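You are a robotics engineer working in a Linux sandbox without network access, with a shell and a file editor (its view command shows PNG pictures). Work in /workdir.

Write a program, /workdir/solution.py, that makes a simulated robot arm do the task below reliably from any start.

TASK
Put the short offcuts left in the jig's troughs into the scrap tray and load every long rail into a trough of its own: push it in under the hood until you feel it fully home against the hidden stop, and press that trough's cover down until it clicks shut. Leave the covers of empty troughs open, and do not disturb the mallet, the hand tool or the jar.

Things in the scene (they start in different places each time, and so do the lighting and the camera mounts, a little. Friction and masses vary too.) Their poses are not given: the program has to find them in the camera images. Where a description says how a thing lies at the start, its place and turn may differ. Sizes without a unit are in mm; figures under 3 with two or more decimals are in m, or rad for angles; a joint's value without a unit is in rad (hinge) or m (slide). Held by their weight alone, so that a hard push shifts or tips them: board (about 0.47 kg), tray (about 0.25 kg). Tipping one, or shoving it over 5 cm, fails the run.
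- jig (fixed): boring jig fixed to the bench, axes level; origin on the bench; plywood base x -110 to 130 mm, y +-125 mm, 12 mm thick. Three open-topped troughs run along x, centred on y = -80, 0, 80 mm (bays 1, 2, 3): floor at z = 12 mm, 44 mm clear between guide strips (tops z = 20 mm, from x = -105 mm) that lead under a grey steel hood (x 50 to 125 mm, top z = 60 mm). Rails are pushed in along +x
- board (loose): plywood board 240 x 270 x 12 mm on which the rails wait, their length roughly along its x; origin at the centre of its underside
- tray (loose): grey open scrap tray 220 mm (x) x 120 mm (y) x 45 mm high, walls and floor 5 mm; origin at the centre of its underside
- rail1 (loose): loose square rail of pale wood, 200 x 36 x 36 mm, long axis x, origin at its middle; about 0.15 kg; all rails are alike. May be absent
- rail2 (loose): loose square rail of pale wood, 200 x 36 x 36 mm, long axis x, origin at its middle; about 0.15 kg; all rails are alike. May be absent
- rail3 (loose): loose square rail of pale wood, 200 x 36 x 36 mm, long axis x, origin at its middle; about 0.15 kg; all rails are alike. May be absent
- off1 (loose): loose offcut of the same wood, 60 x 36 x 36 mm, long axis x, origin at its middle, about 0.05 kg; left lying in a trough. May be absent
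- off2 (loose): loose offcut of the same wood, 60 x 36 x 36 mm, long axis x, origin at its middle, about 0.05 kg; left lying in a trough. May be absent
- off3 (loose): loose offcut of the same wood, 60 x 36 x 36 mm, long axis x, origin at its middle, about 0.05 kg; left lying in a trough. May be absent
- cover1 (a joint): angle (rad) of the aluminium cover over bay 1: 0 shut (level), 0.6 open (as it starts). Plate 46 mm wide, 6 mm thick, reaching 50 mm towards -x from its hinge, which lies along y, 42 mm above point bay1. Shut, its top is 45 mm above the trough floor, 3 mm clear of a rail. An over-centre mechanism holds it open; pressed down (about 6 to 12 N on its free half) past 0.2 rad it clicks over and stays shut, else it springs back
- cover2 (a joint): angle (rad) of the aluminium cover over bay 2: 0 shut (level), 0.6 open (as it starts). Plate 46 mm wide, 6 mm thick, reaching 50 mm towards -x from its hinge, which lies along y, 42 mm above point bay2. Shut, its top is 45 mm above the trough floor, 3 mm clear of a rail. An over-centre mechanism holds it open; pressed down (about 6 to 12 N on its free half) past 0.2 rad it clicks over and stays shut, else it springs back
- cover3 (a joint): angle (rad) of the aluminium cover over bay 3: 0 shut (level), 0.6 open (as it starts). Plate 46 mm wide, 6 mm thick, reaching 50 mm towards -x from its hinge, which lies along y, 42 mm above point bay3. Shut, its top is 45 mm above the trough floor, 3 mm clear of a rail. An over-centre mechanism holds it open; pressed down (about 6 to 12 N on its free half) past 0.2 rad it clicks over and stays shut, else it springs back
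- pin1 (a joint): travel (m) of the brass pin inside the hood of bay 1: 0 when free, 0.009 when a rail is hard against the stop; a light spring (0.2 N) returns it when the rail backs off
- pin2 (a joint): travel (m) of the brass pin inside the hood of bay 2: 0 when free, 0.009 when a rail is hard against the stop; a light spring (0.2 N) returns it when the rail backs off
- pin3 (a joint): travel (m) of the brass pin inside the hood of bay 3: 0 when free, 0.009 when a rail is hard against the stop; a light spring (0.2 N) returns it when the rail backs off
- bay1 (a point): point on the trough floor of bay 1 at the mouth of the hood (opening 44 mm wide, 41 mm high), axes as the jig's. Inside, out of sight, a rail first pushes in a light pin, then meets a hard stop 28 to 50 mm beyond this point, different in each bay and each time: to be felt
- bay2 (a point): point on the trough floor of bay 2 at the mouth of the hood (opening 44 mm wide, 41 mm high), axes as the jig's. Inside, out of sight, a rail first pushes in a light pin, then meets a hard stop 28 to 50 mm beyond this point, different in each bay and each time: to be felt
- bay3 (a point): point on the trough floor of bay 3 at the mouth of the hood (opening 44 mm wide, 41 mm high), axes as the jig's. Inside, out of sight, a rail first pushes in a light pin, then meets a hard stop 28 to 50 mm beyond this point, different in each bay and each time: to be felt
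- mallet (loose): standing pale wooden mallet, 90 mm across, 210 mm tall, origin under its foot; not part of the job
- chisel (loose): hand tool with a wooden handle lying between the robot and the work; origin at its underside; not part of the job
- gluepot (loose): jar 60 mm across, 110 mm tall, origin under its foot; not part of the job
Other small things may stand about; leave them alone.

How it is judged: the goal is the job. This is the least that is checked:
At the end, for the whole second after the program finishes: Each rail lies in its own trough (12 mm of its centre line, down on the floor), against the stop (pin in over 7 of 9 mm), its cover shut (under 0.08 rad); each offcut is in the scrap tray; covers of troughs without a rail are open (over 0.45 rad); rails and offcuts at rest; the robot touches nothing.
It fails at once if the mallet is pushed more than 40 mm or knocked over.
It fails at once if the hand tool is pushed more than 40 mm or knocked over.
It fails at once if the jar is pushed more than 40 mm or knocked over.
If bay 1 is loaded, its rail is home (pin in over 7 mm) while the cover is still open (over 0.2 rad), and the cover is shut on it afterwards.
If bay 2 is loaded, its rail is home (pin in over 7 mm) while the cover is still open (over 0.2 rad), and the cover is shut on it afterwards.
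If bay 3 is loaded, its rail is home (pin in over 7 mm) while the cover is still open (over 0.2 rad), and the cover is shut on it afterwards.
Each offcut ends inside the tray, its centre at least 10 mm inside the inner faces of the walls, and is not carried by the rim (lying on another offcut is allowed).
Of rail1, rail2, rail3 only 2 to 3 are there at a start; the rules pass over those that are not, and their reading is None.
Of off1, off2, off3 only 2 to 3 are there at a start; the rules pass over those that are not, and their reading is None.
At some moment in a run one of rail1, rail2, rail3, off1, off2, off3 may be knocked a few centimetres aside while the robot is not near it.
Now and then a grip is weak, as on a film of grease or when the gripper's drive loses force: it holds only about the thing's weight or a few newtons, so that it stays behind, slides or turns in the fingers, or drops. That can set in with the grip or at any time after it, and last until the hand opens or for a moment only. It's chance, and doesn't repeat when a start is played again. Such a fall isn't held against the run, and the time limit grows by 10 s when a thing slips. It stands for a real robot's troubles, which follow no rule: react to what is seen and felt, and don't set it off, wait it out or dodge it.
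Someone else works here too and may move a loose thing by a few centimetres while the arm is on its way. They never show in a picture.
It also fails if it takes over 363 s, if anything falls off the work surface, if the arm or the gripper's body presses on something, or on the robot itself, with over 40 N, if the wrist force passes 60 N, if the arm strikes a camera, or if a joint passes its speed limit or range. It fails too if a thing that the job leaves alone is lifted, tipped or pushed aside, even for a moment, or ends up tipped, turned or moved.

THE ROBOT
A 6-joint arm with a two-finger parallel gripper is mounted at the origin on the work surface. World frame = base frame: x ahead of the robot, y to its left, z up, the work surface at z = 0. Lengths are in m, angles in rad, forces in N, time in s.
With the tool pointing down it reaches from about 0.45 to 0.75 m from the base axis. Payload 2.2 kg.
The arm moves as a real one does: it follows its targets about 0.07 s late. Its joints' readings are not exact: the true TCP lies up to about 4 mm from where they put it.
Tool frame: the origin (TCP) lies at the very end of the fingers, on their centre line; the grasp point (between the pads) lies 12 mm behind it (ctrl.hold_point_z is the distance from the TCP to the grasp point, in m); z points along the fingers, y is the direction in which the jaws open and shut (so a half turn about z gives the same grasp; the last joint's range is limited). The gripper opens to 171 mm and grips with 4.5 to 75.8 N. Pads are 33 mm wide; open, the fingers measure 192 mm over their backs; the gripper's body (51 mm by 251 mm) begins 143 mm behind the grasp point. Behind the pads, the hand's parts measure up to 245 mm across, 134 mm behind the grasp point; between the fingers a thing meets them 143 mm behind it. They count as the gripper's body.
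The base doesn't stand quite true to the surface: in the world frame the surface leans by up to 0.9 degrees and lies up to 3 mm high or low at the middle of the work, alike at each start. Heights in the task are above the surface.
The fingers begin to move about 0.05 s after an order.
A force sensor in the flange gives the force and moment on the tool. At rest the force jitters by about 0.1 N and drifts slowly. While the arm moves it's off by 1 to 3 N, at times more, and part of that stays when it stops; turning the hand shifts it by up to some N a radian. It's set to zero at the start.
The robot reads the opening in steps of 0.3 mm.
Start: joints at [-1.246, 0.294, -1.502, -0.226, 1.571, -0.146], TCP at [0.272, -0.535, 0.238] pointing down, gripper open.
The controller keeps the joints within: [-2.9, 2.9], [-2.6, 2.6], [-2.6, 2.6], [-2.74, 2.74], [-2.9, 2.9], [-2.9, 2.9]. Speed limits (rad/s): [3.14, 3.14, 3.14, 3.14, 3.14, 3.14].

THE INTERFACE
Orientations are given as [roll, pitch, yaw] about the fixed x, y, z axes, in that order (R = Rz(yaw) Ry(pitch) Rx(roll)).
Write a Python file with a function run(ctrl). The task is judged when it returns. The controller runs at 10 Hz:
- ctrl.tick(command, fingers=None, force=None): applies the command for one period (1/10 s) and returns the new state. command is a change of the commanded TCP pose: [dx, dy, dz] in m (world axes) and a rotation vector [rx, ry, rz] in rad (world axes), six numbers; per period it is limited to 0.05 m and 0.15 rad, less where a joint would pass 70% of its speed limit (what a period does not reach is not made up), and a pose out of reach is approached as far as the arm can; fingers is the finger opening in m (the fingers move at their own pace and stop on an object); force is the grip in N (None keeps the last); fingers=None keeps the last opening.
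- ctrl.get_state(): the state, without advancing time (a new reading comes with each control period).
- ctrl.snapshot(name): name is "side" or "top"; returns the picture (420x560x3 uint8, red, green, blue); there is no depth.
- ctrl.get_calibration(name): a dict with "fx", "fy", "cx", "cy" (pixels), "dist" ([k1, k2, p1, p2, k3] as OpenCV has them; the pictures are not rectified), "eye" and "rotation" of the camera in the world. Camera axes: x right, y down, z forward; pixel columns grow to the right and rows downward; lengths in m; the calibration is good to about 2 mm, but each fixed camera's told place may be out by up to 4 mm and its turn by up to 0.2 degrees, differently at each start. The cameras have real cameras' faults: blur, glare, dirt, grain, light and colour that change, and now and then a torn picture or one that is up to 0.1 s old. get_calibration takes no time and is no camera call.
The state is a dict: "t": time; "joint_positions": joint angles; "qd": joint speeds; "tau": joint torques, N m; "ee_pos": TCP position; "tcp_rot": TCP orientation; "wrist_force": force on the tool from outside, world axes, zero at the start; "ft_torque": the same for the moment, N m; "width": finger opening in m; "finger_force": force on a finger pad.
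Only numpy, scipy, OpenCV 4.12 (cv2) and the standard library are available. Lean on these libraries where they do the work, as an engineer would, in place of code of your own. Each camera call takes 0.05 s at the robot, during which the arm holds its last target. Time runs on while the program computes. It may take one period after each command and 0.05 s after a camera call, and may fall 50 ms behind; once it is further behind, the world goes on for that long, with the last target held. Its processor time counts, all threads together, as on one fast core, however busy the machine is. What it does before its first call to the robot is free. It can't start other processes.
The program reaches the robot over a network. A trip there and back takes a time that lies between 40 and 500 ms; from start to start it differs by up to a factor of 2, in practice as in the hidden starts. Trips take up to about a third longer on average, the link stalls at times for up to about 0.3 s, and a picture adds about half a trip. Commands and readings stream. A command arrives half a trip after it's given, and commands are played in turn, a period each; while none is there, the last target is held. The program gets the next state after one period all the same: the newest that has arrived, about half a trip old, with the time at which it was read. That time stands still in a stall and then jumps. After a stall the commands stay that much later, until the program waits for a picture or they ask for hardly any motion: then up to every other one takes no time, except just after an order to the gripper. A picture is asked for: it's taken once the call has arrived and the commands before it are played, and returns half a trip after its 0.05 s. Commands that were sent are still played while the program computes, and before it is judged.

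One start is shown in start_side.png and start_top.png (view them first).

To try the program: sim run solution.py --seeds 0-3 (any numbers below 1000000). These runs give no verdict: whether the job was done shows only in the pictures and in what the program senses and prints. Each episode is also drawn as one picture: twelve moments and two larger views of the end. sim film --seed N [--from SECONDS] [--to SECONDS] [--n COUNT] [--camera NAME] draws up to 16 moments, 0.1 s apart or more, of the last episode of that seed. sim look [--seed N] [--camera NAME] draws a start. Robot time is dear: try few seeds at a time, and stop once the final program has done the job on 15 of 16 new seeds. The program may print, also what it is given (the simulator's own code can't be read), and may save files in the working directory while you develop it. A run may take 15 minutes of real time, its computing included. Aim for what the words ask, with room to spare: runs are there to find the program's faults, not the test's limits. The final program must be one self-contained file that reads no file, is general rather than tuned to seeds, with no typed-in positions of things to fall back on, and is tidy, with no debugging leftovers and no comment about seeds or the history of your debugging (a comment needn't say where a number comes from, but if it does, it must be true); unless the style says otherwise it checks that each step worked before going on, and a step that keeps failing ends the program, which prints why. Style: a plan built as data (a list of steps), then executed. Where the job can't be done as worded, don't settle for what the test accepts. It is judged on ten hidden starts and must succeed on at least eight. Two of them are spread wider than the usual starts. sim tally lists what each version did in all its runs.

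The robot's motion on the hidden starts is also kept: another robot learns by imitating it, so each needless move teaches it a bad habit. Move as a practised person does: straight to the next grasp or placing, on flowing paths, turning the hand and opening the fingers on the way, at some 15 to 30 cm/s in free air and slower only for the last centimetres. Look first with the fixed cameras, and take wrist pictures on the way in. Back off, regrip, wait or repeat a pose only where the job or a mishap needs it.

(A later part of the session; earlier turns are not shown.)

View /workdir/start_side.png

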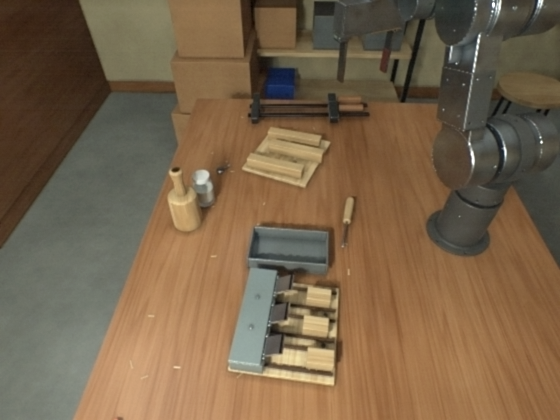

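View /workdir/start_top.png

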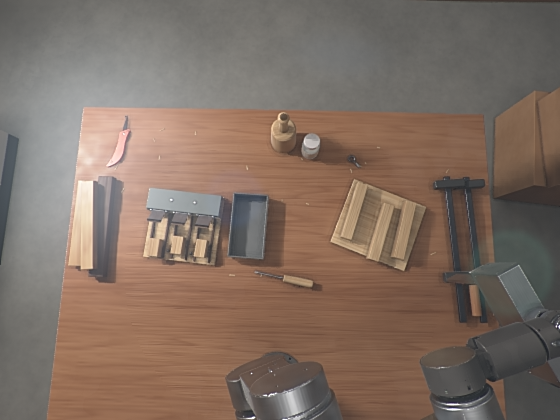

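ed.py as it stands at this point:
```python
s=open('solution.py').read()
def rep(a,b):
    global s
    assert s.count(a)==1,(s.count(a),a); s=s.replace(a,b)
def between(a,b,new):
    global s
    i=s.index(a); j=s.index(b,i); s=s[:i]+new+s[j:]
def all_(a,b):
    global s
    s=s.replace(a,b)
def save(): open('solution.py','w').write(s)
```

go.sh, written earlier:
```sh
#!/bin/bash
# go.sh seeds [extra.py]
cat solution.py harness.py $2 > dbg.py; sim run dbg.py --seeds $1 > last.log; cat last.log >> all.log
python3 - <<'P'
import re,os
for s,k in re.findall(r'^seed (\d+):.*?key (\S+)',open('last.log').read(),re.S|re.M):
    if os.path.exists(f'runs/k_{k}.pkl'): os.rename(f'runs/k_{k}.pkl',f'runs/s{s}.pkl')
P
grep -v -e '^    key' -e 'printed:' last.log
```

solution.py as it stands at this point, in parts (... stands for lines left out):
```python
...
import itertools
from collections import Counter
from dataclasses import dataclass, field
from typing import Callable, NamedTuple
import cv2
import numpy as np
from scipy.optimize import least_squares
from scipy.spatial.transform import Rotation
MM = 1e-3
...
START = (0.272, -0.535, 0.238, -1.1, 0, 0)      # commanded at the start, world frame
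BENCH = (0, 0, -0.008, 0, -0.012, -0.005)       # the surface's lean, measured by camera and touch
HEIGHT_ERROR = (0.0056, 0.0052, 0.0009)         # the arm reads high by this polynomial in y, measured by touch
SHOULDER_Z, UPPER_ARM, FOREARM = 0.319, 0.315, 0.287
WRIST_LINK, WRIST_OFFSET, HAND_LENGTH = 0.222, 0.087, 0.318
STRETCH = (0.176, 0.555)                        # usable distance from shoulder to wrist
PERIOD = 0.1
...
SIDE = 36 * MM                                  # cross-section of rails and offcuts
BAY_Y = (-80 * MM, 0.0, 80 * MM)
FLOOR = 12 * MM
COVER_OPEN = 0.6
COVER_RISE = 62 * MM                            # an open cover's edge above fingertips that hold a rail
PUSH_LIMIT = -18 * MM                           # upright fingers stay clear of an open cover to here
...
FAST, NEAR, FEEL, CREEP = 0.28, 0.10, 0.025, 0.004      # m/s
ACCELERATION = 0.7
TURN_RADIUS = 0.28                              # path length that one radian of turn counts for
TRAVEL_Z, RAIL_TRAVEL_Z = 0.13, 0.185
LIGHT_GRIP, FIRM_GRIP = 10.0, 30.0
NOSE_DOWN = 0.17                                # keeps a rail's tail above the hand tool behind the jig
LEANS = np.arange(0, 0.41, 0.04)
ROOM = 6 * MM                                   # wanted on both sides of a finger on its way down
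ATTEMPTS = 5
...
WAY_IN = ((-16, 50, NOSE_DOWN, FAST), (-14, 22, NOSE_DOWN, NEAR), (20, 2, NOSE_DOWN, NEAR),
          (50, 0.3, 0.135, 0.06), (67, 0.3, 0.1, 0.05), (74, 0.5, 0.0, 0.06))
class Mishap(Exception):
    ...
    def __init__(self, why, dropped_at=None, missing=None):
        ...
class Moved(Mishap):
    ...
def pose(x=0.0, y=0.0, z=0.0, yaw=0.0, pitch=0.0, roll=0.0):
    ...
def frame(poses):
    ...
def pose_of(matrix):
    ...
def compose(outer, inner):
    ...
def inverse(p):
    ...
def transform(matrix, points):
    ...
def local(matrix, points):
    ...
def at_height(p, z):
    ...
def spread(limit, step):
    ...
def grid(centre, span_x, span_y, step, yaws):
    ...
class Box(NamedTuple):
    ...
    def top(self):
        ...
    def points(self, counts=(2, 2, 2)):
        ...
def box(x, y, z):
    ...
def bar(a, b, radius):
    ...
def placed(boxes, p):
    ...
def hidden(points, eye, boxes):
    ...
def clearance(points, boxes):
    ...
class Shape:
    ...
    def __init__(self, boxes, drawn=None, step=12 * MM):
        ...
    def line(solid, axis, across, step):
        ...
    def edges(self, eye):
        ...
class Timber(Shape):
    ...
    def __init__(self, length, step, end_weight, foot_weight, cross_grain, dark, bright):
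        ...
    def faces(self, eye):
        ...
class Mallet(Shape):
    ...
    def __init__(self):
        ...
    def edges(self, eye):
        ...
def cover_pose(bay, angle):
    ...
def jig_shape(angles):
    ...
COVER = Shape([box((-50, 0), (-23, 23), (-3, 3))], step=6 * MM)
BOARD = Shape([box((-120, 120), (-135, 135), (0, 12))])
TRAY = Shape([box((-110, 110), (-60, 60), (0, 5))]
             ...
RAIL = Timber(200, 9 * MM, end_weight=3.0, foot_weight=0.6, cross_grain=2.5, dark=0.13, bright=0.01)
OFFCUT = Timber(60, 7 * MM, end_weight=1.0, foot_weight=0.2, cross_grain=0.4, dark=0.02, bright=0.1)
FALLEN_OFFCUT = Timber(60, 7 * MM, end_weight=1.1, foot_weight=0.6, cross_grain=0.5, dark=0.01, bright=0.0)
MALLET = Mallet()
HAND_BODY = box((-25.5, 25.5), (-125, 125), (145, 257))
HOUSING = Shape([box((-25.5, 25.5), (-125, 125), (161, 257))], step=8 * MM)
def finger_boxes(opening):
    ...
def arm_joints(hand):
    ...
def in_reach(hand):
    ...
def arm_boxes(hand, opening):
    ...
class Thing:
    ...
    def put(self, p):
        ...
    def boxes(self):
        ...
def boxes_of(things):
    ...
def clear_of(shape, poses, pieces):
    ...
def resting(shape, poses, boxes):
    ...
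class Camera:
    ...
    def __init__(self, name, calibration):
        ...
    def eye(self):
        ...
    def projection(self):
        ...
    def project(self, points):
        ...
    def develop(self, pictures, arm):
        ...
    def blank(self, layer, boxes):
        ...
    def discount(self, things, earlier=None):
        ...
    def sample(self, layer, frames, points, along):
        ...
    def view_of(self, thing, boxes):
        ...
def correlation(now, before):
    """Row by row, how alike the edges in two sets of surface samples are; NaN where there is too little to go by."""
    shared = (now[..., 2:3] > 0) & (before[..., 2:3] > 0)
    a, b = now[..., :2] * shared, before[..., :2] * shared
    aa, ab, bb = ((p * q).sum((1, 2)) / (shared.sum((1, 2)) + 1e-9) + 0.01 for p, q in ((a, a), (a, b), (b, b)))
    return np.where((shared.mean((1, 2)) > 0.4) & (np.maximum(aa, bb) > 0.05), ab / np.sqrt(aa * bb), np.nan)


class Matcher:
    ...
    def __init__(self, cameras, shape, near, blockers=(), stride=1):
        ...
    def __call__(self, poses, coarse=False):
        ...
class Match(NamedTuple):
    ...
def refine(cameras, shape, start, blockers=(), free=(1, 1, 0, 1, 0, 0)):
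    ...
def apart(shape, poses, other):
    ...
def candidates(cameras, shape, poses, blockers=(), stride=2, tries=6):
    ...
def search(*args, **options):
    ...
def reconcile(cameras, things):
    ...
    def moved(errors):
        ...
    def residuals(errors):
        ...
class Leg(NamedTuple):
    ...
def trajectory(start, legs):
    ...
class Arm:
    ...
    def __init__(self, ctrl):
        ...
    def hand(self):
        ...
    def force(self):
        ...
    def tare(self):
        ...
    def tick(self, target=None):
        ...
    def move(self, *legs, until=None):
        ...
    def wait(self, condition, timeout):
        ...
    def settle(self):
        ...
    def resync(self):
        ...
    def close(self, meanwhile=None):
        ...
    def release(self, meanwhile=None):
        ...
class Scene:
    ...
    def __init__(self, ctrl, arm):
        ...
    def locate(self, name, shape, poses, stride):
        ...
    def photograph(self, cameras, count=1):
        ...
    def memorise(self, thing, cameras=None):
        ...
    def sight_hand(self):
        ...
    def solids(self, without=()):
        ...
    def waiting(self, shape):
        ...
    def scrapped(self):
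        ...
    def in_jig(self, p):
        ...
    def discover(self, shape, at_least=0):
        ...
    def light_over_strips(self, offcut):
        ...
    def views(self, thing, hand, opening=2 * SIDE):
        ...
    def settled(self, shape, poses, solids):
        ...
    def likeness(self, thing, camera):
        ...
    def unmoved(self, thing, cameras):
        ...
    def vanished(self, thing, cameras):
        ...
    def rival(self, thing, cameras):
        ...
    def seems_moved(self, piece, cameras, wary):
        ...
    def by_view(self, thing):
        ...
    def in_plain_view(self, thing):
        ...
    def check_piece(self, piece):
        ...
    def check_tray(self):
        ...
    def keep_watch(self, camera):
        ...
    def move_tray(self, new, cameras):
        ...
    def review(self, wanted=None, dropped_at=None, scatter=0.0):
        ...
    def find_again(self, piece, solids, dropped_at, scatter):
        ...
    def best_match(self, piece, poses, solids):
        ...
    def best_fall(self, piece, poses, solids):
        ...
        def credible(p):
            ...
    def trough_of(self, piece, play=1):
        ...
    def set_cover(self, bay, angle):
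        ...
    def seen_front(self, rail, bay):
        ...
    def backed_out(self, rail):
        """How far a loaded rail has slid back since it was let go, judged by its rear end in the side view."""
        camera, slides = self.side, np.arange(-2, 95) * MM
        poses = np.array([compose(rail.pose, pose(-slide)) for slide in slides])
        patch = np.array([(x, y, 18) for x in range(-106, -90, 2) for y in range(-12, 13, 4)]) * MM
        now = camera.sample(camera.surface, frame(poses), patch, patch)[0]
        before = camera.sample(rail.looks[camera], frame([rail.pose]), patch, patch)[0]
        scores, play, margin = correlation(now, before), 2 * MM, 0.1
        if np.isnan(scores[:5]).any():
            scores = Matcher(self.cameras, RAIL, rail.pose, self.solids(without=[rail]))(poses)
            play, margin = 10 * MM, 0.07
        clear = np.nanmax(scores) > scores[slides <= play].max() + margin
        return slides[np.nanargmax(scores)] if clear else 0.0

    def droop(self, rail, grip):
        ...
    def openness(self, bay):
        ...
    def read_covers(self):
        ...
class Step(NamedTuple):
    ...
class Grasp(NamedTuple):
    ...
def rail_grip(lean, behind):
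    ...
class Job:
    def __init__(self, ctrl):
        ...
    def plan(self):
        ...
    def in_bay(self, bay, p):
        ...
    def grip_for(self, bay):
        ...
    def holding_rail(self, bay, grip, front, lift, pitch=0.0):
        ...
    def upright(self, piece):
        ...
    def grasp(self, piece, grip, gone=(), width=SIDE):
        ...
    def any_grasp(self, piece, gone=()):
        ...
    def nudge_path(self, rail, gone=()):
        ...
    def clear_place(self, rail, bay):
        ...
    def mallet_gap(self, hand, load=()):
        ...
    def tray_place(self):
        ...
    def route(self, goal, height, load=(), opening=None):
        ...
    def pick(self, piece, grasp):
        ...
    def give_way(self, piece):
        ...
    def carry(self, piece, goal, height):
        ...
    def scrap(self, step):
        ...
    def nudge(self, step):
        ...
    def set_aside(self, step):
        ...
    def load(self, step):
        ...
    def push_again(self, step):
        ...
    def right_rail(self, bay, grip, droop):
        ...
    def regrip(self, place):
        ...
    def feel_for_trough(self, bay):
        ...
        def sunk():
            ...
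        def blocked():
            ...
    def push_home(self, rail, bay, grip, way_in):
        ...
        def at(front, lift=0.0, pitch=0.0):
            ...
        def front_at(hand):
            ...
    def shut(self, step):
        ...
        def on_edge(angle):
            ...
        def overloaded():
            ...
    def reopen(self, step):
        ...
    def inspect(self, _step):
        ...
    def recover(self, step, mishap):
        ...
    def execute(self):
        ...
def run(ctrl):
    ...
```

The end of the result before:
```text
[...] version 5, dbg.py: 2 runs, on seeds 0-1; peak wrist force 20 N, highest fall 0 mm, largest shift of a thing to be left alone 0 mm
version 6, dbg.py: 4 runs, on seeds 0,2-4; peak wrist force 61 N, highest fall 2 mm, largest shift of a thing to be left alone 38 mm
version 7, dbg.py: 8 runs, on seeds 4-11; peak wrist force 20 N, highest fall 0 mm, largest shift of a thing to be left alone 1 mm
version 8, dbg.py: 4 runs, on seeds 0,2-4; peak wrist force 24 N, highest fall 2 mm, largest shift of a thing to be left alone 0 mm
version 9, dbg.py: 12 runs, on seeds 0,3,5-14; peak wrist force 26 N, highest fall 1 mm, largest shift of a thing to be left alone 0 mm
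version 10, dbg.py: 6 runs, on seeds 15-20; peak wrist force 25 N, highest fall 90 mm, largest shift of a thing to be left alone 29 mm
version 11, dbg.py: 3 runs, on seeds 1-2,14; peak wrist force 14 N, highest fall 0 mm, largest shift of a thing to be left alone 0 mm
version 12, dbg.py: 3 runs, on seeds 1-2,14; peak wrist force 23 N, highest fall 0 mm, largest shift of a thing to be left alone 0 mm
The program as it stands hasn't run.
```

```bash
cd /workdir && sed -n '1165,1300p' solution.py
```

```bash
cd /workdir && cat t14.py pv.py ends.py; grep -n -i "shift\|upset" all.log | tail -30
```

```text
        return max(options, key=lambda grasp: grasp.room)

    def any_grasp(self, piece, gone=()):
        """The grasp nearest to a piece's middle that is in reach and has room; an offcut may be taken by its ends."""
        centre, length = self.upright(piece), piece.shape.length
        top = compose(centre, pose(z=SIDE / 2))
        if abs(centre[4]) > np.pi / 4:
            top, length = pose(*centre[:2], centre[2] + length / 2, centre[3]), SIDE
        ways = [(top, length, SIDE)]
        if piece.shape is OFFCUT:
            turn = top[3] - self.scene.jig.pose[3]
            crosswise = (pose(*top[:3], top[3] - np.copysign(np.pi / 2, turn)), SIDE, length)
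            ways.insert(int(abs(turn) < 1.0), crosswise)
        options = []
        for depth, (top, span, width) in itertools.product((21 * MM, 14 * MM), ways):
            for shift in sorted(spread(span / 2, 9 * MM), key=abs):
                spot = compose(top, pose(shift, z=-depth))
                hands = [pose(*spot[:4], lean) + pose(z=12 * MM * abs(np.sin(lean - top[4])))
                         for lean in sorted(spread(0.6, 0.04), key=lambda lean: abs(lean - top[4]))]
                hand = next(filter(in_reach, hands), hands[0])
                options.append(self.grasp(piece, compose(inverse(centre), hand), gone, width))
                if options[-1].room > ROOM + 2 * MM:
                    return options[-1]
        return max(options, key=lambda grasp: grasp.room)

    def nudge_path(self, rail, gone=()):
        """Where shut fingertips start and end to push a rail lengthwise, or None if there is no room."""
        centre, scene = self.upright(rail), self.scene
        others = [b for b in scene.solids(without=[rail, *gone]) + scene.mallet.boxes if b.top > centre[2] - 8 * MM]
        paths = []
        for way in (1, -1):
            start, end = (compose(centre, pose(way * x * MM, z=-5 * MM)) for x in (-128, -76.5))
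            after = Thing(rail.name, RAIL, compose(centre, pose(way * 40 * MM)))
            tips = np.vstack([b.points((3, 2, 16)) for p in (start, end) for b in placed(finger_boxes(0), p)])
            if (in_reach(start) and in_reach(end) and self.mallet_gap(start) > 10 * MM and clearance(tips, others) > 4 * MM
                    and clearance(after.boxes[0].points((21, 3, 3)), others) > -5 * MM):
                paths.append((self.any_grasp(after, [rail, *gone]).room, start, end, after.pose))
        return max(paths, key=lambda path: path[0])[1:] if paths else None

    def clear_place(self, rail, bay):
        """The nearest place on the board from which a rail can be gripped for loading."""
        scene = self.scene
        others = [b for b in scene.solids(without=[rail]) + scene.mallet.boxes if b.top > FLOOR + 2 * MM]
        places = grid(at_height(scene.board.pose, FLOOR + SIDE / 2), 0.03, 0.12, 0.015, spread(0.3, 0.15))
        for place in places[np.argsort(apart(RAIL, places, rail.pose))]:
            there = Thing(rail.name, RAIL, place)
            if clearance(there.boxes[0].points((11, 2, 3)), others) > 12 * MM and all(
                    self.grasp(there, grip, [rail]).room > ROOM + 2 * MM for grip in (inverse(self.held), self.grip_for(bay))):
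                return self.upright(there)
        raise Mishap("there is no clear place on the board")

    def mallet_gap(self, hand, load=()):
        """Distance from the hand, and from a load given in its frame, to the mallet."""
        if np.linalg.norm(hand[:2] - self.scene.mallet.pose[:2]) > 0.25:
            return np.inf
        parts = placed([HAND_BODY, *finger_boxes(SIDE), *load], hand)
        points = np.vstack([b.points(np.ceil(b.half / 0.015).astype(int) + 1) for b in parts])
        return clearance(points, self.scene.mallet.boxes)

    def tray_place(self):
        """The hand's pose that has the offcut it holds just over a free place in the tray."""
        scene, load = self.scene, placed(OFFCUT.boxes, self.held)
        scrapped = scene.scrapped()
        usual = (-67, 0, 67) if len(scrapped + scene.waiting(OFFCUT)) > 2 else (-55, 25)
        spots = [(x, 0, 5 * MM) for x in usual] + [(x, y, 5 * MM) for y in (0, -12, 12) for x in range(-66, 67, 11)]
        spots += [(-33, 0, max(b.top for b in boxes_of(scrapped)))] if scrapped else []
        parts = np.vstack([b.points((5, 3, 16)) for b in load + finger_boxes(self.arm.state["width"] + 10 * MM)])
        for x, y, floor in spots:
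            for lean in sorted(spread(0.45, 0.05), key=abs):
                hand = compose(scene.tray.pose, pose(pitch=self.arm.target[4] + lean))
                corners = placed(load, hand)[0].points()
                hand[:2] += transform(frame(scene.tray.pose), [x * MM, y * MM, 0])[:2] - corners.mean(0)[:2]
                hand[2] += floor + 3 * MM - corners[:, 2].min()
                if in_reach(hand) and self.mallet_gap(hand) > 15 * MM:
                    if clearance(transform(frame(hand), parts), boxes_of(scrapped) + scene.tray.boxes[1:]) > 2 * MM:
                        return hand
                    break
        raise Mishap("there is no safe way into the tray")

    def route(self, goal, height, load=(), opening=None):
        """Legs up to `height` and across to above `goal`, bent round the mallet and the robot's base."""
        start, end = at_height(self.arm.target, max(height, self.arm.target[2])), at_height(goal, height)
        nearest = min(0.42, np.hypot(*start[:2]), np.hypot(*end[:2])) - 5 * MM
        for bend in sorted(spread(0.24, 0.04), key=abs):
            via = (start + end) / 2 + pose(bend)
            curve = [(1 - u) ** 2 * start + 2 * u * (1 - u) * via + u ** 2 * end for u in np.linspace(0.1, 0.9, 13)]
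            if all(np.hypot(*p[:2]) > nearest and self.mallet_gap(p, load) > 0.025 for p in curve):
                break
        else:
            bend = 0
        legs = [Leg(start, blend=0.6 * (start[2] - self.arm.target[2]))] if start[2] > self.arm.target[2] + MM else []
        if bend:
            legs.append(Leg(via, blend=1.0, opening=opening))
        return legs + [Leg(end, opening=opening)]

    # ---- actions

    def pick(self, piece, grasp):
        """Go to a piece, check on the way in that it has not been moved, and close the fingers on it."""
        arm, scene = self.arm, self.scene
        if grasp.room < 2 * MM:
            raise Mishap(f"the fingers can't get at {piece.name}")
        height = max(TRAVEL_Z, grasp.hand[2] + 0.07)
        above = at_height(grasp.hand, height)
        back = (arm.target - above) * pose(1, 1) / max(np.linalg.norm((arm.target - above)[:2]), 0.12)
        lookouts = [above + back * distance for distance in (0, 0.03, 0.06, 0.09, 0.12)]
        lookouts += [above + back * 0.06 + pose(x) for x in (0.04, 0.08)]
        lookout = max(lookouts, key=lambda p: in_reach(p) * min(max(scene.views(piece, p, grasp.opening).values()), 0.8))
        arm.move(*self.route(lookout, height, opening=grasp.opening))
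        scene.check_piece(piece)
        arm.resync()
        arm.wait(lambda: abs(arm.state["width"] - grasp.opening) < 5 * MM, 1.0)
        arm.tare()

        top = grasp.hand[2] + 21 * MM
        way_in = [Leg(at_height(above, height - 0.01), blend=0.04), Leg(at_height(above, top + 8 * MM))]
        if grasp.room < ROOM:
            arm.move(*way_in, Leg(at_height(above, top + 3 * MM), NEAR))
            if arm.move(Leg(at_height(above, top - 4 * MM), CREEP), until=lambda: arm.force[2] > 3):
                raise Mishap(f"a finger came down on something beside {piece.name}")
            way_in = []
        arm.move(*way_in, Leg(grasp.hand, NEAR))
        try:
            arm.close(meanwhile=scene.sight_hand if piece.shape is OFFCUT and not self.felt_y else None)
        except Mishap:
            scene.phantoms.append(piece.pose)
            piece.put(piece.pose)
            raise
        self.held = compose(inverse(arm.target), self.upright(piece)) * (1, 0, 1, 1, 1, 1)
        scene.picked, piece.bay = piece, None
        self.give_way(piece)

    def give_way(self, piece):
        """If closing has jammed the piece against something, move with it; in a trough, learn from it."""
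        arm, bay = self.arm, self.scene.trough_of(piece)
        if abs(arm.force[1]) > 3.5:
```

```text
from pv import *
T=[]
for s in (1,2,14):
    d=L(s); P=d['pics']; fin=P[-3]; rails=[(n,p) for n,p,_ in fin[5] if n[0]=='r']; c=Camera('side',d['cal']['side']); c.frame=d['frames'][1]
    for k,(n,p) in enumerate(rails[:2]):
        ref=[q for q in P if q[1]=='side' and q[3][2]<.04 and abs(local(frame(p),q[3][:3])[1])<.01][0]; S=[]
        for q in(ref,fin):
            c.develop([q[2]],arm_boxes(q[3],q[4])); S.append(c.surface); u=c.project(transform(frame(p),[-.095,0,.01]))
            I=cv2.getRectSubPix(cv2.remap(q[2],*c.rectify,cv2.INTER_CUBIC),(30,30),tuple(u))[...,::-1]; I=cv2.resize(cv2.normalize(I,None,0,255,cv2.NORM_MINMAX),(300,300),interpolation=cv2.INTER_CUBIC); I[::6,150]=(255,0,0); T.append(I)
        sl=np.arange(-8,9)*MM; poses=np.array([compose(p,pose(-x)) for x in sl]); patch=np.array([(x,y,18) for x in range(-106,-90,2) for y in range(-12,13,4)])*MM
        print(s,['gap','pulled'][k],correlation(c.sample(S[1],frame(poses),patch,patch)[0],c.sample(S[0],frame([p]),patch,patch)[0]))
T=T[0::2]+T[1::2]; sheet(T,6)
from off import *
def tile(d,k,size=380,w=110,at=None,things=None):
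    t,n,im,h,wd,th=d['pics'][k]; c=Camera(n,d['cal'][n]); c.frame=d['frames'][n=='side']; S=4
    I=cv2.resize(cv2.remap(im,*c.rectify,cv2.INTER_CUBIC)[...,::-1],None,fx=S,fy=S,interpolation=cv2.INTER_CUBIC)
    for nm,p,_ in (things or th or d['pics'][4][5])[4:]:
        sh=RAIL if nm[0]=='r' else OFFCUT
        for u in (c.project(transform(frame(p),sh.edges(local(frame(p),c.eye))[0]))+.5)*S-.5: cv2.circle(I,np.round(u).astype(int),1,(255,0,0),-1)
    I=cv2.resize(cv2.getRectSubPix(I,(w*S,w*S),tuple(c.project(h[:3] if at is None else np.array(at[:3]))*S)),(size,size),interpolation=cv2.INTER_AREA)
    cv2.putText(I,'%.1f %s'%(t,n),(4,14),0,.5,(0,255,0)); return I
def sheet(T,n=5):
    T+=[0*T[0]]*(-len(T)%n); cv2.imwrite('z.png',np.vstack([np.hstack(T[i:i+n]) for i in range(0,len(T),n)]))
def L(s): return pickle.load(open(f'runs/s{s}.pkl','rb'))
if __name__=='__main__':
    d=L(sys.argv[1]); a,b=map(float,sys.argv[2:4]); sheet([tile(d,k,w=170) for k,p in enumerate(d['pics']) if a<=p[0]<=b])
from pv import *
T=[]
for s in sys.argv[1:]:
    d=L(s); th=d['pics'][-1][5]; at=.6*th[0][1]+.4*th[1][1]; I=tile(d,-1,at=at,w=150 if at[1]<0 else 210,things=[0]); cv2.putText(I,'seed '+s,(4,34),0,.6,(0,255,255),2); T.append(I)
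sheet(T,4)
108:  peaks (forces smoothed over 0.04 s; joint_speed as a share of its limit): {'wrist_N': 6.65, 'joint_speed': 0.36}; upsets: ['tray was moved 19 mm at 4.6 s']
136:  peaks (forces smoothed over 0.04 s; joint_speed as a share of its limit): {'wrist_N': 27.61, 'joint_speed': 0.43}; upsets: ['tray was moved 25 mm at 5.6 s', 'off2 knocked at 35.6 s']
263:  peaks (forces smoothed over 0.04 s; joint_speed as a share of its limit): {'wrist_N': 17.31, 'joint_speed': 0.37}; upsets: ['rail1 knocked at 21.1 s']
283:  peaks (forces smoothed over 0.04 s; joint_speed as a share of its limit): {'wrist_N': 14.58, 'joint_speed': 0.29}; upsets: ['tray was moved 16 mm at 13.5 s']
293:  peaks (forces smoothed over 0.04 s; joint_speed as a share of its limit): {'wrist_N': 20.15, 'joint_speed': 0.26}; upsets: ['tray was moved 22 mm at 17.2 s']
303:  peaks (forces smoothed over 0.04 s; joint_speed as a share of its limit): {'wrist_N': 17.47, 'joint_speed': 0.32}; upsets: ['rail3 knocked at 17.3 s']
332:  peaks (forces smoothed over 0.04 s; joint_speed as a share of its limit): {'wrist_N': 22.64, 'joint_speed': 0.5}; upsets: ['rail2 knocked at 51.0 s']
367:  peaks (forces smoothed over 0.04 s; joint_speed as a share of its limit): {'wrist_N': 22.55, 'joint_speed': 0.38}; upsets: ['tray was moved 19 mm at 4.8 s']
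386:  peaks (forces smoothed over 0.04 s; joint_speed as a share of its limit): {'wrist_N': 23.52, 'joint_speed': 0.41}; upsets: ['tray was moved 25 mm at 5.6 s', 'off2 knocked at 38.5 s']
433:  peaks (forces smoothed over 0.04 s; joint_speed as a share of its limit): {'wrist_N': 23.4, 'joint_speed': 0.48}; upsets: ['rail2 knocked at 56.9 s']
457:  peaks (forces smoothed over 0.04 s; joint_speed as a share of its limit): {'wrist_N': 23.77, 'joint_speed': 0.39}; upsets: ['tray was moved 25 mm at 5.7 s', 'off2 knocked at 35.8 s']
493:  peaks (forces smoothed over 0.04 s; joint_speed as a share of its limit): {'wrist_N': 20.03, 'joint_speed': 0.45}; upsets: ['tray was moved 32 mm at 7.1 s']
515:  peaks (forces smoothed over 0.04 s; joint_speed as a share of its limit): {'wrist_N': 25.84, 'joint_speed': 0.37}; upsets: ['rail1 knocked at 21.1 s']
548:  peaks (forces smoothed over 0.04 s; joint_speed as a share of its limit): {'wrist_N': 23.8, 'joint_speed': 0.38}; upsets: ['rail3 knocked at 32.2 s']
576:  peaks (forces smoothed over 0.04 s; joint_speed as a share of its limit): {'wrist_N': 24.29, 'joint_speed': 0.39}; upsets: ['tray was moved 16 mm at 9.9 s', 'off2 knocked at 16.6 s']
599:  peaks (forces smoothed over 0.04 s; joint_speed as a share of its limit): {'wrist_N': 21.74, 'joint_speed': 0.42}; upsets: ['tray was moved 22 mm at 8.6 s', 'off3 knocked at 42.4 s']
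622:  peaks (forces smoothed over 0.04 s; joint_speed as a share of its limit): {'wrist_N': 22.13, 'joint_speed': 0.37}; upsets: ['rail3 knocked at 17.3 s']
645:  peaks (forces smoothed over 0.04 s; joint_speed as a share of its limit): {'wrist_N': 21.62, 'joint_speed': 0.4}; upsets: ['off1 knocked at 29.7 s']
664:  peaks (forces smoothed over 0.04 s; joint_speed as a share of its limit): {'wrist_N': 21.65, 'joint_speed': 0.44}; upsets: ['rail2 knocked at 16.1 s']
688:  peaks (forces smoothed over 0.04 s; joint_speed as a share of its limit): {'wrist_N': 19.66, 'joint_speed': 0.37}; upsets: ['off2 knocked at 50.7 s']
717:  peaks (forces smoothed over 0.04 s; joint_speed as a share of its limit): {'wrist_N': 6.44, 'joint_speed': 0.36}; upsets: ['off2 knocked at 36.4 s']
743:  peaks (forces smoothed over 0.04 s; joint_speed as a share of its limit): {'wrist_N': 7.1, 'joint_speed': 0.35}; upsets: ['tray was moved 20 mm at 7.5 s']
768:  peaks (forces smoothed over 0.04 s; joint_speed as a share of its limit): {'wrist_N': 24.88, 'joint_speed': 0.49}; upsets: ['off1 knocked at 46.7 s']
805:  peaks (forces smoothed over 0.04 s; joint_speed as a share of its limit): {'wrist_N': 5.63, 'joint_speed': 0.33}; upsets: ['tray was moved 35 mm at 7.7 s', 'rail3 knocked at 8.3 s']
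826:  peaks (forces smoothed over 0.04 s; joint_speed as a share of its limit): {'wrist_N': 8.23, 'joint_speed': 0.36}; upsets: ['off3 knocked at 22.0 s']
847:  peaks (forces smoothed over 0.04 s; joint_speed as a share of its limit): {'wrist_N': 6.59, 'joint_speed': 0.24}; upsets: ['tray was moved 26 mm at 12.4 s']
887:  peaks (forces smoothed over 0.04 s; joint_speed as a share of its limit): {'wrist_N': 13.17, 'joint_speed': 0.7}; upsets: ['tray was moved 19 mm at 4.8 s']
915:  peaks (forces smoothed over 0.04 s; joint_speed as a share of its limit): {'wrist_N': 22.24, 'joint_speed': 0.49}; upsets: ['off2 knocked at 42.7 s']
935:  peaks (forces smoothed over 0.04 s; joint_speed as a share of its limit): {'wrist_N': 22.98, 'joint_speed': 0.57}; upsets: ['tray was moved 19 mm at 4.7 s', 'off3 knocked at 56.8 s']
956:  peaks (forces smoothed over 0.04 s; joint_speed as a share of its limit): {'wrist_N': 19.75, 'joint_speed': 0.5}; upsets: ['off2 knocked at 50.7 s']
```

```bash
cd /workdir && cp solution.py sol_bak1.py && python3 - <<'P'
from ed import *
rep("""    aa, ab, bb = ((p * q).sum((1, 2)) / (shared.sum((1, 2)) + 1e-9) + 0.01 for p, q in ((a, a), (a, b), (b, b)))
    return np.where((shared.mean((1, 2)) > 0.4) & (np.maximum(aa, bb) > 0.05), ab / np.sqrt(aa * bb), np.nan)""",
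"""    count = shared.sum((1, 2))
    aa, ab, bb = ((p * q).sum((1, 2)) / np.maximum(count, 1) + 0.01 for p, q in ((a, a), (a, b), (b, b)))
    return np.where((count > 0.4 * shared.shape[1]) & (np.maximum(aa, bb) > 0.05), ab / np.sqrt(aa * bb), np.nan)""")
rep("correlation(now, before), 2 * MM, 0.1","correlation(now, before), 0.5 * MM, 0.06")
rep("""        clear = np.nanmax(scores) > scores[slides <= play].max() + margin
        return slides[np.nanargmax(scores)] if clear else 0.0""",
"""        slide = slides[np.nanargmax(scores)]
        return slide if slide > play + MM and np.nanmax(scores) > scores[slides < play].max() + margin else 0.0""")
save()
P
./go.sh 21-24; python3 ends.py 21 22 23 24
```

View /workdir/z.png

```text
seed 21: ran (66.77 s, 1.36 s cpu)
  peaks : {'wrist_N': 24.05, 'joint_speed': 0.32}; upsets: ['rail2 knocked at 50.6 s']
      ~ strip 0.66 strip 0.78 strip 0.76
    0.0 jig [ 0.57  0.2  -0.12] | tray [ 0.58 -0.06  0.1 ] | board [ 0.57 -0.28 -0.19] | mallet [0.79 0.05 0.04]
    0.0 put offcut 3 in the tray  ~ hand [1.2 1.2]
    10.5 put offcut 2 in the tray  ~ hand [ 0.  -1.1] r2s 0.76
    17.2 put offcut 1 in the tray  ~ hand [-0.2 -1.1]
    24.7 load rail 2 into bay 1
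    34.1     #home 84 felt_y 0.0 lean 0.00
    36.3 load rail 1 into bay 2
    47.2     #home 90 felt_y 0.0 lean 0.00
    49.3 load rail 3 into bay 3
    61.1     #home 76 felt_y 0.0 lean 0.00
    63.7 look the work over  ~ c-0.12 c-0.12 c-0.13 back 0 back 0 back 0
    64.4 done
seed 22: ran (49.11 s, 1.42 s cpu)
  peaks : {'wrist_N': 21.5, 'joint_speed': 0.38}
      ~ strip 0.93 strip 1.00 strip -0.94
    0.0 jig [ 0.49 -0.29  0.05] | tray [ 0.55 -0.01 -0.01] | board [0.49 0.3  0.4 ] | mallet [ 0.77  0.08 -0.03]
    0.0 put offcut 2 in the tray  ~ hand [1.5 0.2]
    10.3 put offcut 1 in the tray  ~ hand [-0.1 -2. ]
    17.2 load rail 2 into bay 3
    28.0     #home 75 felt_y 0.0 lean 0.00
    30.5 load rail 1 into bay 2
    43.0     #home 86 felt_y 0.0 lean 0.00
    45.4 look the work over  ~ c0.01 c-0.18 c-0.17 back 0 back 0
    46.1 done
seed 23: ran (70.46 s, 1.33 s cpu)
  peaks : {'wrist_N': 22.59, 'joint_speed': 0.37}; upsets: ['tray was moved 27 mm at 4.7 s', 'off2 knocked at 35.1 s']
      ~ strip 1.00 strip 0.67 strip 0.50
    0.0 jig [ 0.49  0.32 -0.11] | tray [ 0.61  0.09 -0.09] | board [ 0.48 -0.13 -0.18] | mallet [ 0.79  0.03 -0.27]
    0.0 put offcut 1 in the tray  ~ hand [1.3 0. ] tys -0.02 ADV ty[s] 0.26
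    9.5   the tray has been moved: following it
    11.4 put offcut 3 in the tray  ~ hand [0.1 0.1]
    18.8 put offcut 2 in the tray  ~ hand [0.  0.2]
    26.8 load rail 1 into bay 1  ~ r3s 0.76 r3s 0.76 r3s 0.77
    36.6     #home 86 felt_y 0.0 lean 0.00
    39.3 load rail 2 into bay 2
    50.2     #home 83 felt_y 0.0 lean 0.00
    52.8 load rail 3 into bay 3
    64.7     #home 82 felt_y 0.0 lean 0.00
    67.1 look the work over  ~ c-0.10 c-0.12 c0.00 back 0 back 0 back 0
    67.8 done
seed 24: stopped at 60.88 s: the arm or the gripper's body pressed on something with over 40 N (60.88 s, 15.07 s cpu)
  peaks : {'wrist_N': 77.35, 'joint_speed': 0.77}; upsets: ['tray was moved 35 mm at 20.3 s', 'rail2 knocked at 31.7 s']
      ~ strip -1.23 strip 1.00 strip 1.00
    0.0 jig [ 0.48 -0.34  0.01] | tray [ 0.45 -0.07  0.09] | board [ 0.53  0.19 -0.04] | mallet [ 0.77  0.06 -0.24]
    0.0 put offcut 1 in the tray  ~ hand [ 0.2 -0.6]
    5.6   the fingers closed on nothing: planning anew  ~ c0.27 c0.26 c0.21 o1t 0.38 o1t 0.51 o1t 0.50 o1t 0.51 o1t 0.35 o1s 0.20 o1t 0.50 o1t 0.49 o1t 0.52 o1t 0.47 o1t 0.26 o1t 0.41 o1t 0.27 o1t 0.34 o1t 0.48 o1t 0.40 o1t 0.48 o1t 0.43 o1t 0.49 o1t 0.49 o1t 0.46 o1t 0.43 o1t 0.51 o1t 0.37 o1t 0.40 o1t 0.49 o1t 0.56 o1t 0.45 o1t 0.45 o1t 0.28 o1t 0.49 o1t 0.49 o1s 0.16 o1t 0.47 o1t 0.38 o1t 0.45 o1t 0.43 o1t 0.31 o1t 0.49 o1t 0.49 o1t 0.44 o1t 0.45 o1t 0.45 o1t 0.42 o1t 0.50 c0.27 c0.28 c0.21 o1t 0.70 o1t 0.71 o1t 0.73 o1t 0.43 o1t 0.07 c0.27 c0.29 c0.21 o1t 0.77 o1t 0.61 o1t 0.49 o1t 0.49 o1t 0.49 o1t 0.67 o1t 0.66 o1t 0.69 o1t 0.45 o1t -0.27 o1t -0.13 o1t -0.15 o1t 0.04 o1t -0.30 o1t -0.04 o1t 0.04 o1t 0.10 o1t 0.29 o1t 0.29 o1t -0.03 o1t -0.06 o1t -0.07 o1t -0.15 o1t -0.17 o1t -0.26 o1t -0.32 o1t -0.09 o1t -0.11 o1t 0.08 o1t -0.42 o1t 0.10 o1t -0.34 o1t -0.34 o1t 0.09 o1t 0.04 o1t 0.19 o1t 0.20 o1t -0.06 o1t -0.13 o1t -0.16 o1t 0.15
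    12.9     #moved offcut 1 [ 0.404 -0.41   0.03   0.027  0.     0.   ] [ 0.091 -0.117  0.028  0.56   1.77   0.556] ['0.33', '0.02']
    12.9 put offcut 3 in the tray  ~ ADV o1[s] 0.09 o1t 0.20 ADV o1[st] 0.11 c0.26 c0.27 c0.21 o1t 0.20 o1t 0.20
    18.6     #moved offcut 1 [ 0.091 -0.117  0.028  0.56   1.77   0.556] [ 0.215 -0.142  0.018  0.944  0.     0.   ] ['0.11', '0.18']
    18.6   offcut 1 has been moved: planning anew
    18.6 put offcut 3 in the tray  ~ hand [0.3 0.1]
    21.6   it slipped out of the fingers: planning anew  ~ tyt -0.30 tys 0.32 c0.27 c0.26 c0.21
    22.5     #moved tray [ 0.455 -0.068  0.     0.09   0.     0.   ] [ 0.443 -0.1    0.     0.086  0.     0.   ] ['0.16', '0.08']
    22.5 put offcut 3 in the tray  ~ o2s 0.76 ADV o2[s] 0.05 o2s 0.76 hand [0.2 0.1] o2s -0.29
    29.1 put offcut 2 in the tray  ~ hand [-0.1  0.3] r1s 0.63 r2s 0.15
    33.5   a waiting piece has been moved: finding it again  ~ bdt 0.52 bds 0.54 c0.26 c0.24 c0.11 r1t 0.51 r1s 0.63 r2t -0.24 r2s 0.15 r1t 0.51 r1s 0.63 r2t -0.24 r2s 0.15
    33.5     #moved rail 2 [0.553 0.197 0.03  0.026 0.    0.   ] [ 0.566  0.137  0.03  -0.069  0.     0.   ] ['0.26', '0.25']
    35.7 put offcut 1 in the tray  ~ hand [-0.9  0.6]
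    40.2   it slipped out of the fingers: planning anew  ~ c0.08 c0.09 c0.10 o1t 0.49 o1s 0.09 o1t 0.15 o1t -0.35 o1s 0.30 o1t 0.15 o1t 0.17 o1t 0.17 o1t 0.13 o1t 0.16 o1t 0.16 o1t 0.17 o1t 0.51 o1s 0.35 o1t 0.25 o1s 0.50 o1t 0.19 o1t 0.23 o1t 0.19 o1t 0.13 o1t 0.63 o1s 0.27 o1t 0.16 o1t 0.12 o1t 0.12 o1t 0.08 o1t -0.38 o1s 0.26 o1t -0.37 o1s 0.27 o1t 0.13 o1t 0.24 o1t 0.25 o1s 0.50 o1t 0.12 o1t 0.12 o1t 0.57 o1s 0.38 o1t 0.48 o1s 0.34 o1t 0.58 o1s 0.48 o1t 0.05 o1t 0.55 o1s 0.49 o1t 0.36 o1s 0.50 o1t 0.35 o1s 0.56 o1t 0.21 o1s 0.32 o1t 0.59 o1s 0.50 o1t 0.42 o1s 0.68 o1t 0.21 o1s 0.28 o1t 0.10 o1t 0.41 o1t 0.77 o1s 0.70 o1t 0.70 o1s 0.72 o1t 0.38 o1s 0.67 o1t 0.14 o1t 0.20 o1s 0.65 o1t 0.62 o1s 0.74 o1t -0.56 o1s 0.64 o1t 0.07 o1s 0.58 o1t 0.06 o1t 0.62 o1s 0.15 o1t 0.66 o1s 0.11 o1t 0.37 o1s 0.69 o1t 0.12 o1t 0.08 o1s 0.60 o1t 0.08 o1s 0.62 o1t 0.31 o1s 0.56 o1t 0.24 o1t 0.07 o1s 0.62 o1t 0.71 o1s 0.46 o1t 0.71 o1s 0.47 o1t -0.18 o1t 0.29 o1s 0.46 o1t 0.48 o1s 0.34 o1t 0.62 o1s 0.78 o1t 0.45 o1s 0.58 o1t 0.54 o1t 0.41 o1s 0.52 o1t 0.39 o1s 0.52 o1t 0.65 o1s 0.66 o1t 0.28 o1s 0.63 o1t 0.46 o1s 0.38 o1t 0.46 o1s 0.46 o1t -0.45 o1s -0.09 o1t 0.14 o1t 0.02 o1s -0.15 o1t 0.14 o1t 0.16 o1t 0.16 o1t 0.16 o1t 0.23 o1s 0.57 o1t 0.23 o1s 0.68 o1t -0.10 o1s 0.19 o1t -0.02 o1s 0.25 o1t -0.10 o1s 0.19 o1t 0.12 o1t 0.40 o1s 0.63 o1t 0.17
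    41.3     #moved offcut 1 [ 0.214 -0.141  0.018  0.944  0.     0.   ] [ 0.226 -0.129  0.038  0.869  0.1    0.056] ['0.31', '0.07']
    41.3 put offcut 1 in the tray  ~ hand [ 0.  -0.4]
    46.8   the fingers closed on nothing: planning anew  ~ c0.05 c0.09 c0.20 o1t 0.18 o1s 0.41 o1t 0.09 o1s 0.41 o1t 0.33 o1s 0.33 o1t 0.09 o1s 0.46 o1t 0.11 o1s 0.45 o1t 0.55 o1s 0.30 o1t -0.43 o1s 0.32 o1t 0.51 o1s 0.32 o1t 0.71 o1s 0.51 o1t 0.74 o1s 0.56 o1t -0.39 o1s 0.26 o1t -0.40 o1s 0.26 o1t -0.40 o1s -0.49 o1t 0.39 o1s 0.55 o1t 0.72 o1s 0.50 o1t 0.40 o1s 0.31 o1t 0.35 o1s 0.56 o1t 0.12 o1t 0.36 o1s 0.58 o1t 0.58 o1s 0.19 o1t 0.63 o1s 0.18 o1t 0.65 o1s 0.62 o1t 0.65 o1s 0.15 o1t 0.11 o1t 0.61 o1s 0.72 o1t 0.58 o1s 0.73 o1t 0.44 o1s 0.40 o1t 0.61 o1s 0.38 o1t 0.27 o1s 0.52 o1t 0.30 o1s 0.43 o1t 0.68 o1s 0.73 o1t 0.14 o1s 0.24 o1t 0.43 o1s 0.67 o1t -0.42 o1s 0.49 o1t 0.73 o1s 0.51 o1t 0.12 o1t 0.14 o1s 0.25 o1t 0.39 o1s 0.60 o1t 0.09 o1t 0.62 o1s 0.72 o1t 0.61 o1s 0.47 o1t -0.03 o1s 0.18 o1t -0.03 o1s 0.18 o1t 0.30 o1s 0.49 o1t 0.56 o1s 0.59 o1t 0.51 o1s 0.66 o1t 0.49 o1s 0.59 o1t 0.41 o1s 0.59 o1t 0.48 o1s 0.36 o1t 0.31 o1s 0.63 o1t -0.02 o1s 0.19 o1t 0.67 o1s 0.61 o1t 0.36 o1s 0.17 o1t 0.60 o1s 0.44 o1t -0.40 o1s 0.26 o1t 0.41 o1s 0.53 o1t 0.30 o1s 0.44 o1t 0.35 o1s 0.53 o1t 0.26 o1s 0.57 o1t 0.40 o1s 0.54 o1t 0.32 o1s 0.30 o1t -0.00 o1s 0.65 o1t 0.26 o1t 0.06 o1t 0.32 o1s 0.25 o1t 0.27 o1s 0.29 o1t 0.26 o1t 0.09 o1t 0.16 o1s -0.01 o1t 0.47 o1s 0.42 o1t 0.39 o1s 0.32 o1t 0.68 o1s 0.50 o1t 0.45 o1t 0.47 o1s 0.41 o1t 0.01 o1s 0.16 o1t 0.28 o1s 0.46 o1t 0.26 o1s 0.36 o1t -0.01 o1s 0.16 o1t 0.19 o1s 0.57 o1t -0.48 o1s -0.08 o1t 0.43 o1s 0.76 o1t 0.70 o1s 0.73 o1t 0.72 o1s 0.69 o1t -0.04 o1s 0.42 o1t -0.28 o1s 0.33 o1t -0.16 o1s -0.54 o1t 0.65 o1s 0.52 o1t 0.49 o1s 0.68 o1t 0.17 o1s 0.58 o1t 0.46 o1s 0.57 o1t 0.07 o1t 0.44 o1s 0.58 o1t 0.50 o1s 0.20
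    48.3     #moved offcut 1 [ 0.226 -0.129  0.038  0.869  0.1    0.056] [ 0.214 -0.125  0.018  0.86   0.     0.   ] ['0.22', '0.15']
    48.3 put offcut 1 in the tray  ~ hand [-0.6  0.7]
    54.2   it slipped out of the fingers: planning anew  ~ c0.10 c0.11 c0.12 o1t -0.07 o1s 0.46 o1t 0.21 o1t 0.23 o1t 0.10 o1t 0.15 o1t 0.16 o1t 0.13 o1t 0.28 o1t 0.23 o1t 0.14 o1t 0.21 o1t 0.15 o1s 0.02 o1t 0.15 o1t 0.16 o1t 0.09 o1t 0.22 o1t 0.21 o1t 0.06 o1s 0.17 o1t 0.06 o1s 0.16 o1t 0.06 o1s 0.17 o1t 0.06 o1s 0.17 o1t 0.21 o1t 0.06 o1t 0.06 o1s 0.13 o1t 0.07 o1s 0.16 o1t 0.03 o1t 0.05 o1t 0.05 o1t 0.07 o1s 0.15 o1t 0.07 o1s 0.17 o1t 0.01 o1s 0.21 o1t 0.06 o1t 0.06 o1t 0.05 o1s 0.22 o1t 0.06 o1s 0.01 o1t 0.12 o1t 0.12 o1t 0.14 o1t 0.32 o1s 0.56 o1t 0.23 o1s 0.56 o1t 0.14 o1s 0.25 o1t 0.07 o1s 0.04 o1t 0.12 o1s 0.28 o1t 0.20 o1s 0.39 o1t 0.21 o1s 0.38 o1t 0.14 o1s 0.26 o1t 0.14 o1s 0.25 o1t 0.38 o1s 0.35 o1t 0.21 o1s 0.14 o1s 0.51 o1t 0.17 o1t 0.31 o1s 0.42 o1t 0.12 o1s 0.36 o1t 0.16 o1t 0.10 o1t 0.14 o1s 0.35 o1t 0.14 o1s 0.35 o1t 0.14 o1s 0.37 o1t -0.02 o1s 0.36 o1t 0.39 o1s 0.34 o1t 0.17 o1t 0.22 o1s 0.52 o1t 0.36 o1s -0.45 o1t 0.11 o1s 0.25 o1t 0.11 o1s 0.24 o1t 0.37 o1s 0.57 o1t 0.45 o1s 0.04 o1t 0.46 o1s 0.45 o1s 0.14 o1t 0.14 o1s 0.34 o1t 0.07 o1s 0.15 o1t 0.34 o1s 0.70 o1t 0.34 o1s 0.33 o1t 0.37 o1s 0.54 o1t 0.02 o1s 0.34 o1t 0.35 o1s 0.66 o1t -0.01 o1t 0.20 o1t 0.25 o1t 0.15 o1t 0.16 o1t 0.16 o1t 0.24 o1t 0.13 o1t 0.13 o1s 0.00 o1t 0.23 o1t 0.24 o1t 0.10 o1t 0.23 o1t 0.19 o1t 0.06 o1t 0.07 o1t 0.07 o1s 0.09 o1t 0.06 o1s 0.23
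    55.5     #moved offcut 1 [ 0.213 -0.125  0.018  0.86   0.     0.   ] [ 0.182 -0.142  0.025  0.527 -0.317  0.021] ['0.25', '0.12']
    55.5 put offcut 1 in the tray
seed 21 drawn, picture: /workdir/pics/film_68_21.png
seed 22 drawn, picture: /workdir/pics/film_68_22.png
seed 23 drawn, picture: /workdir/pics/film_68_23.png
seed 24 drawn, picture: /workdir/pics/film_68_24.png
4 run
```

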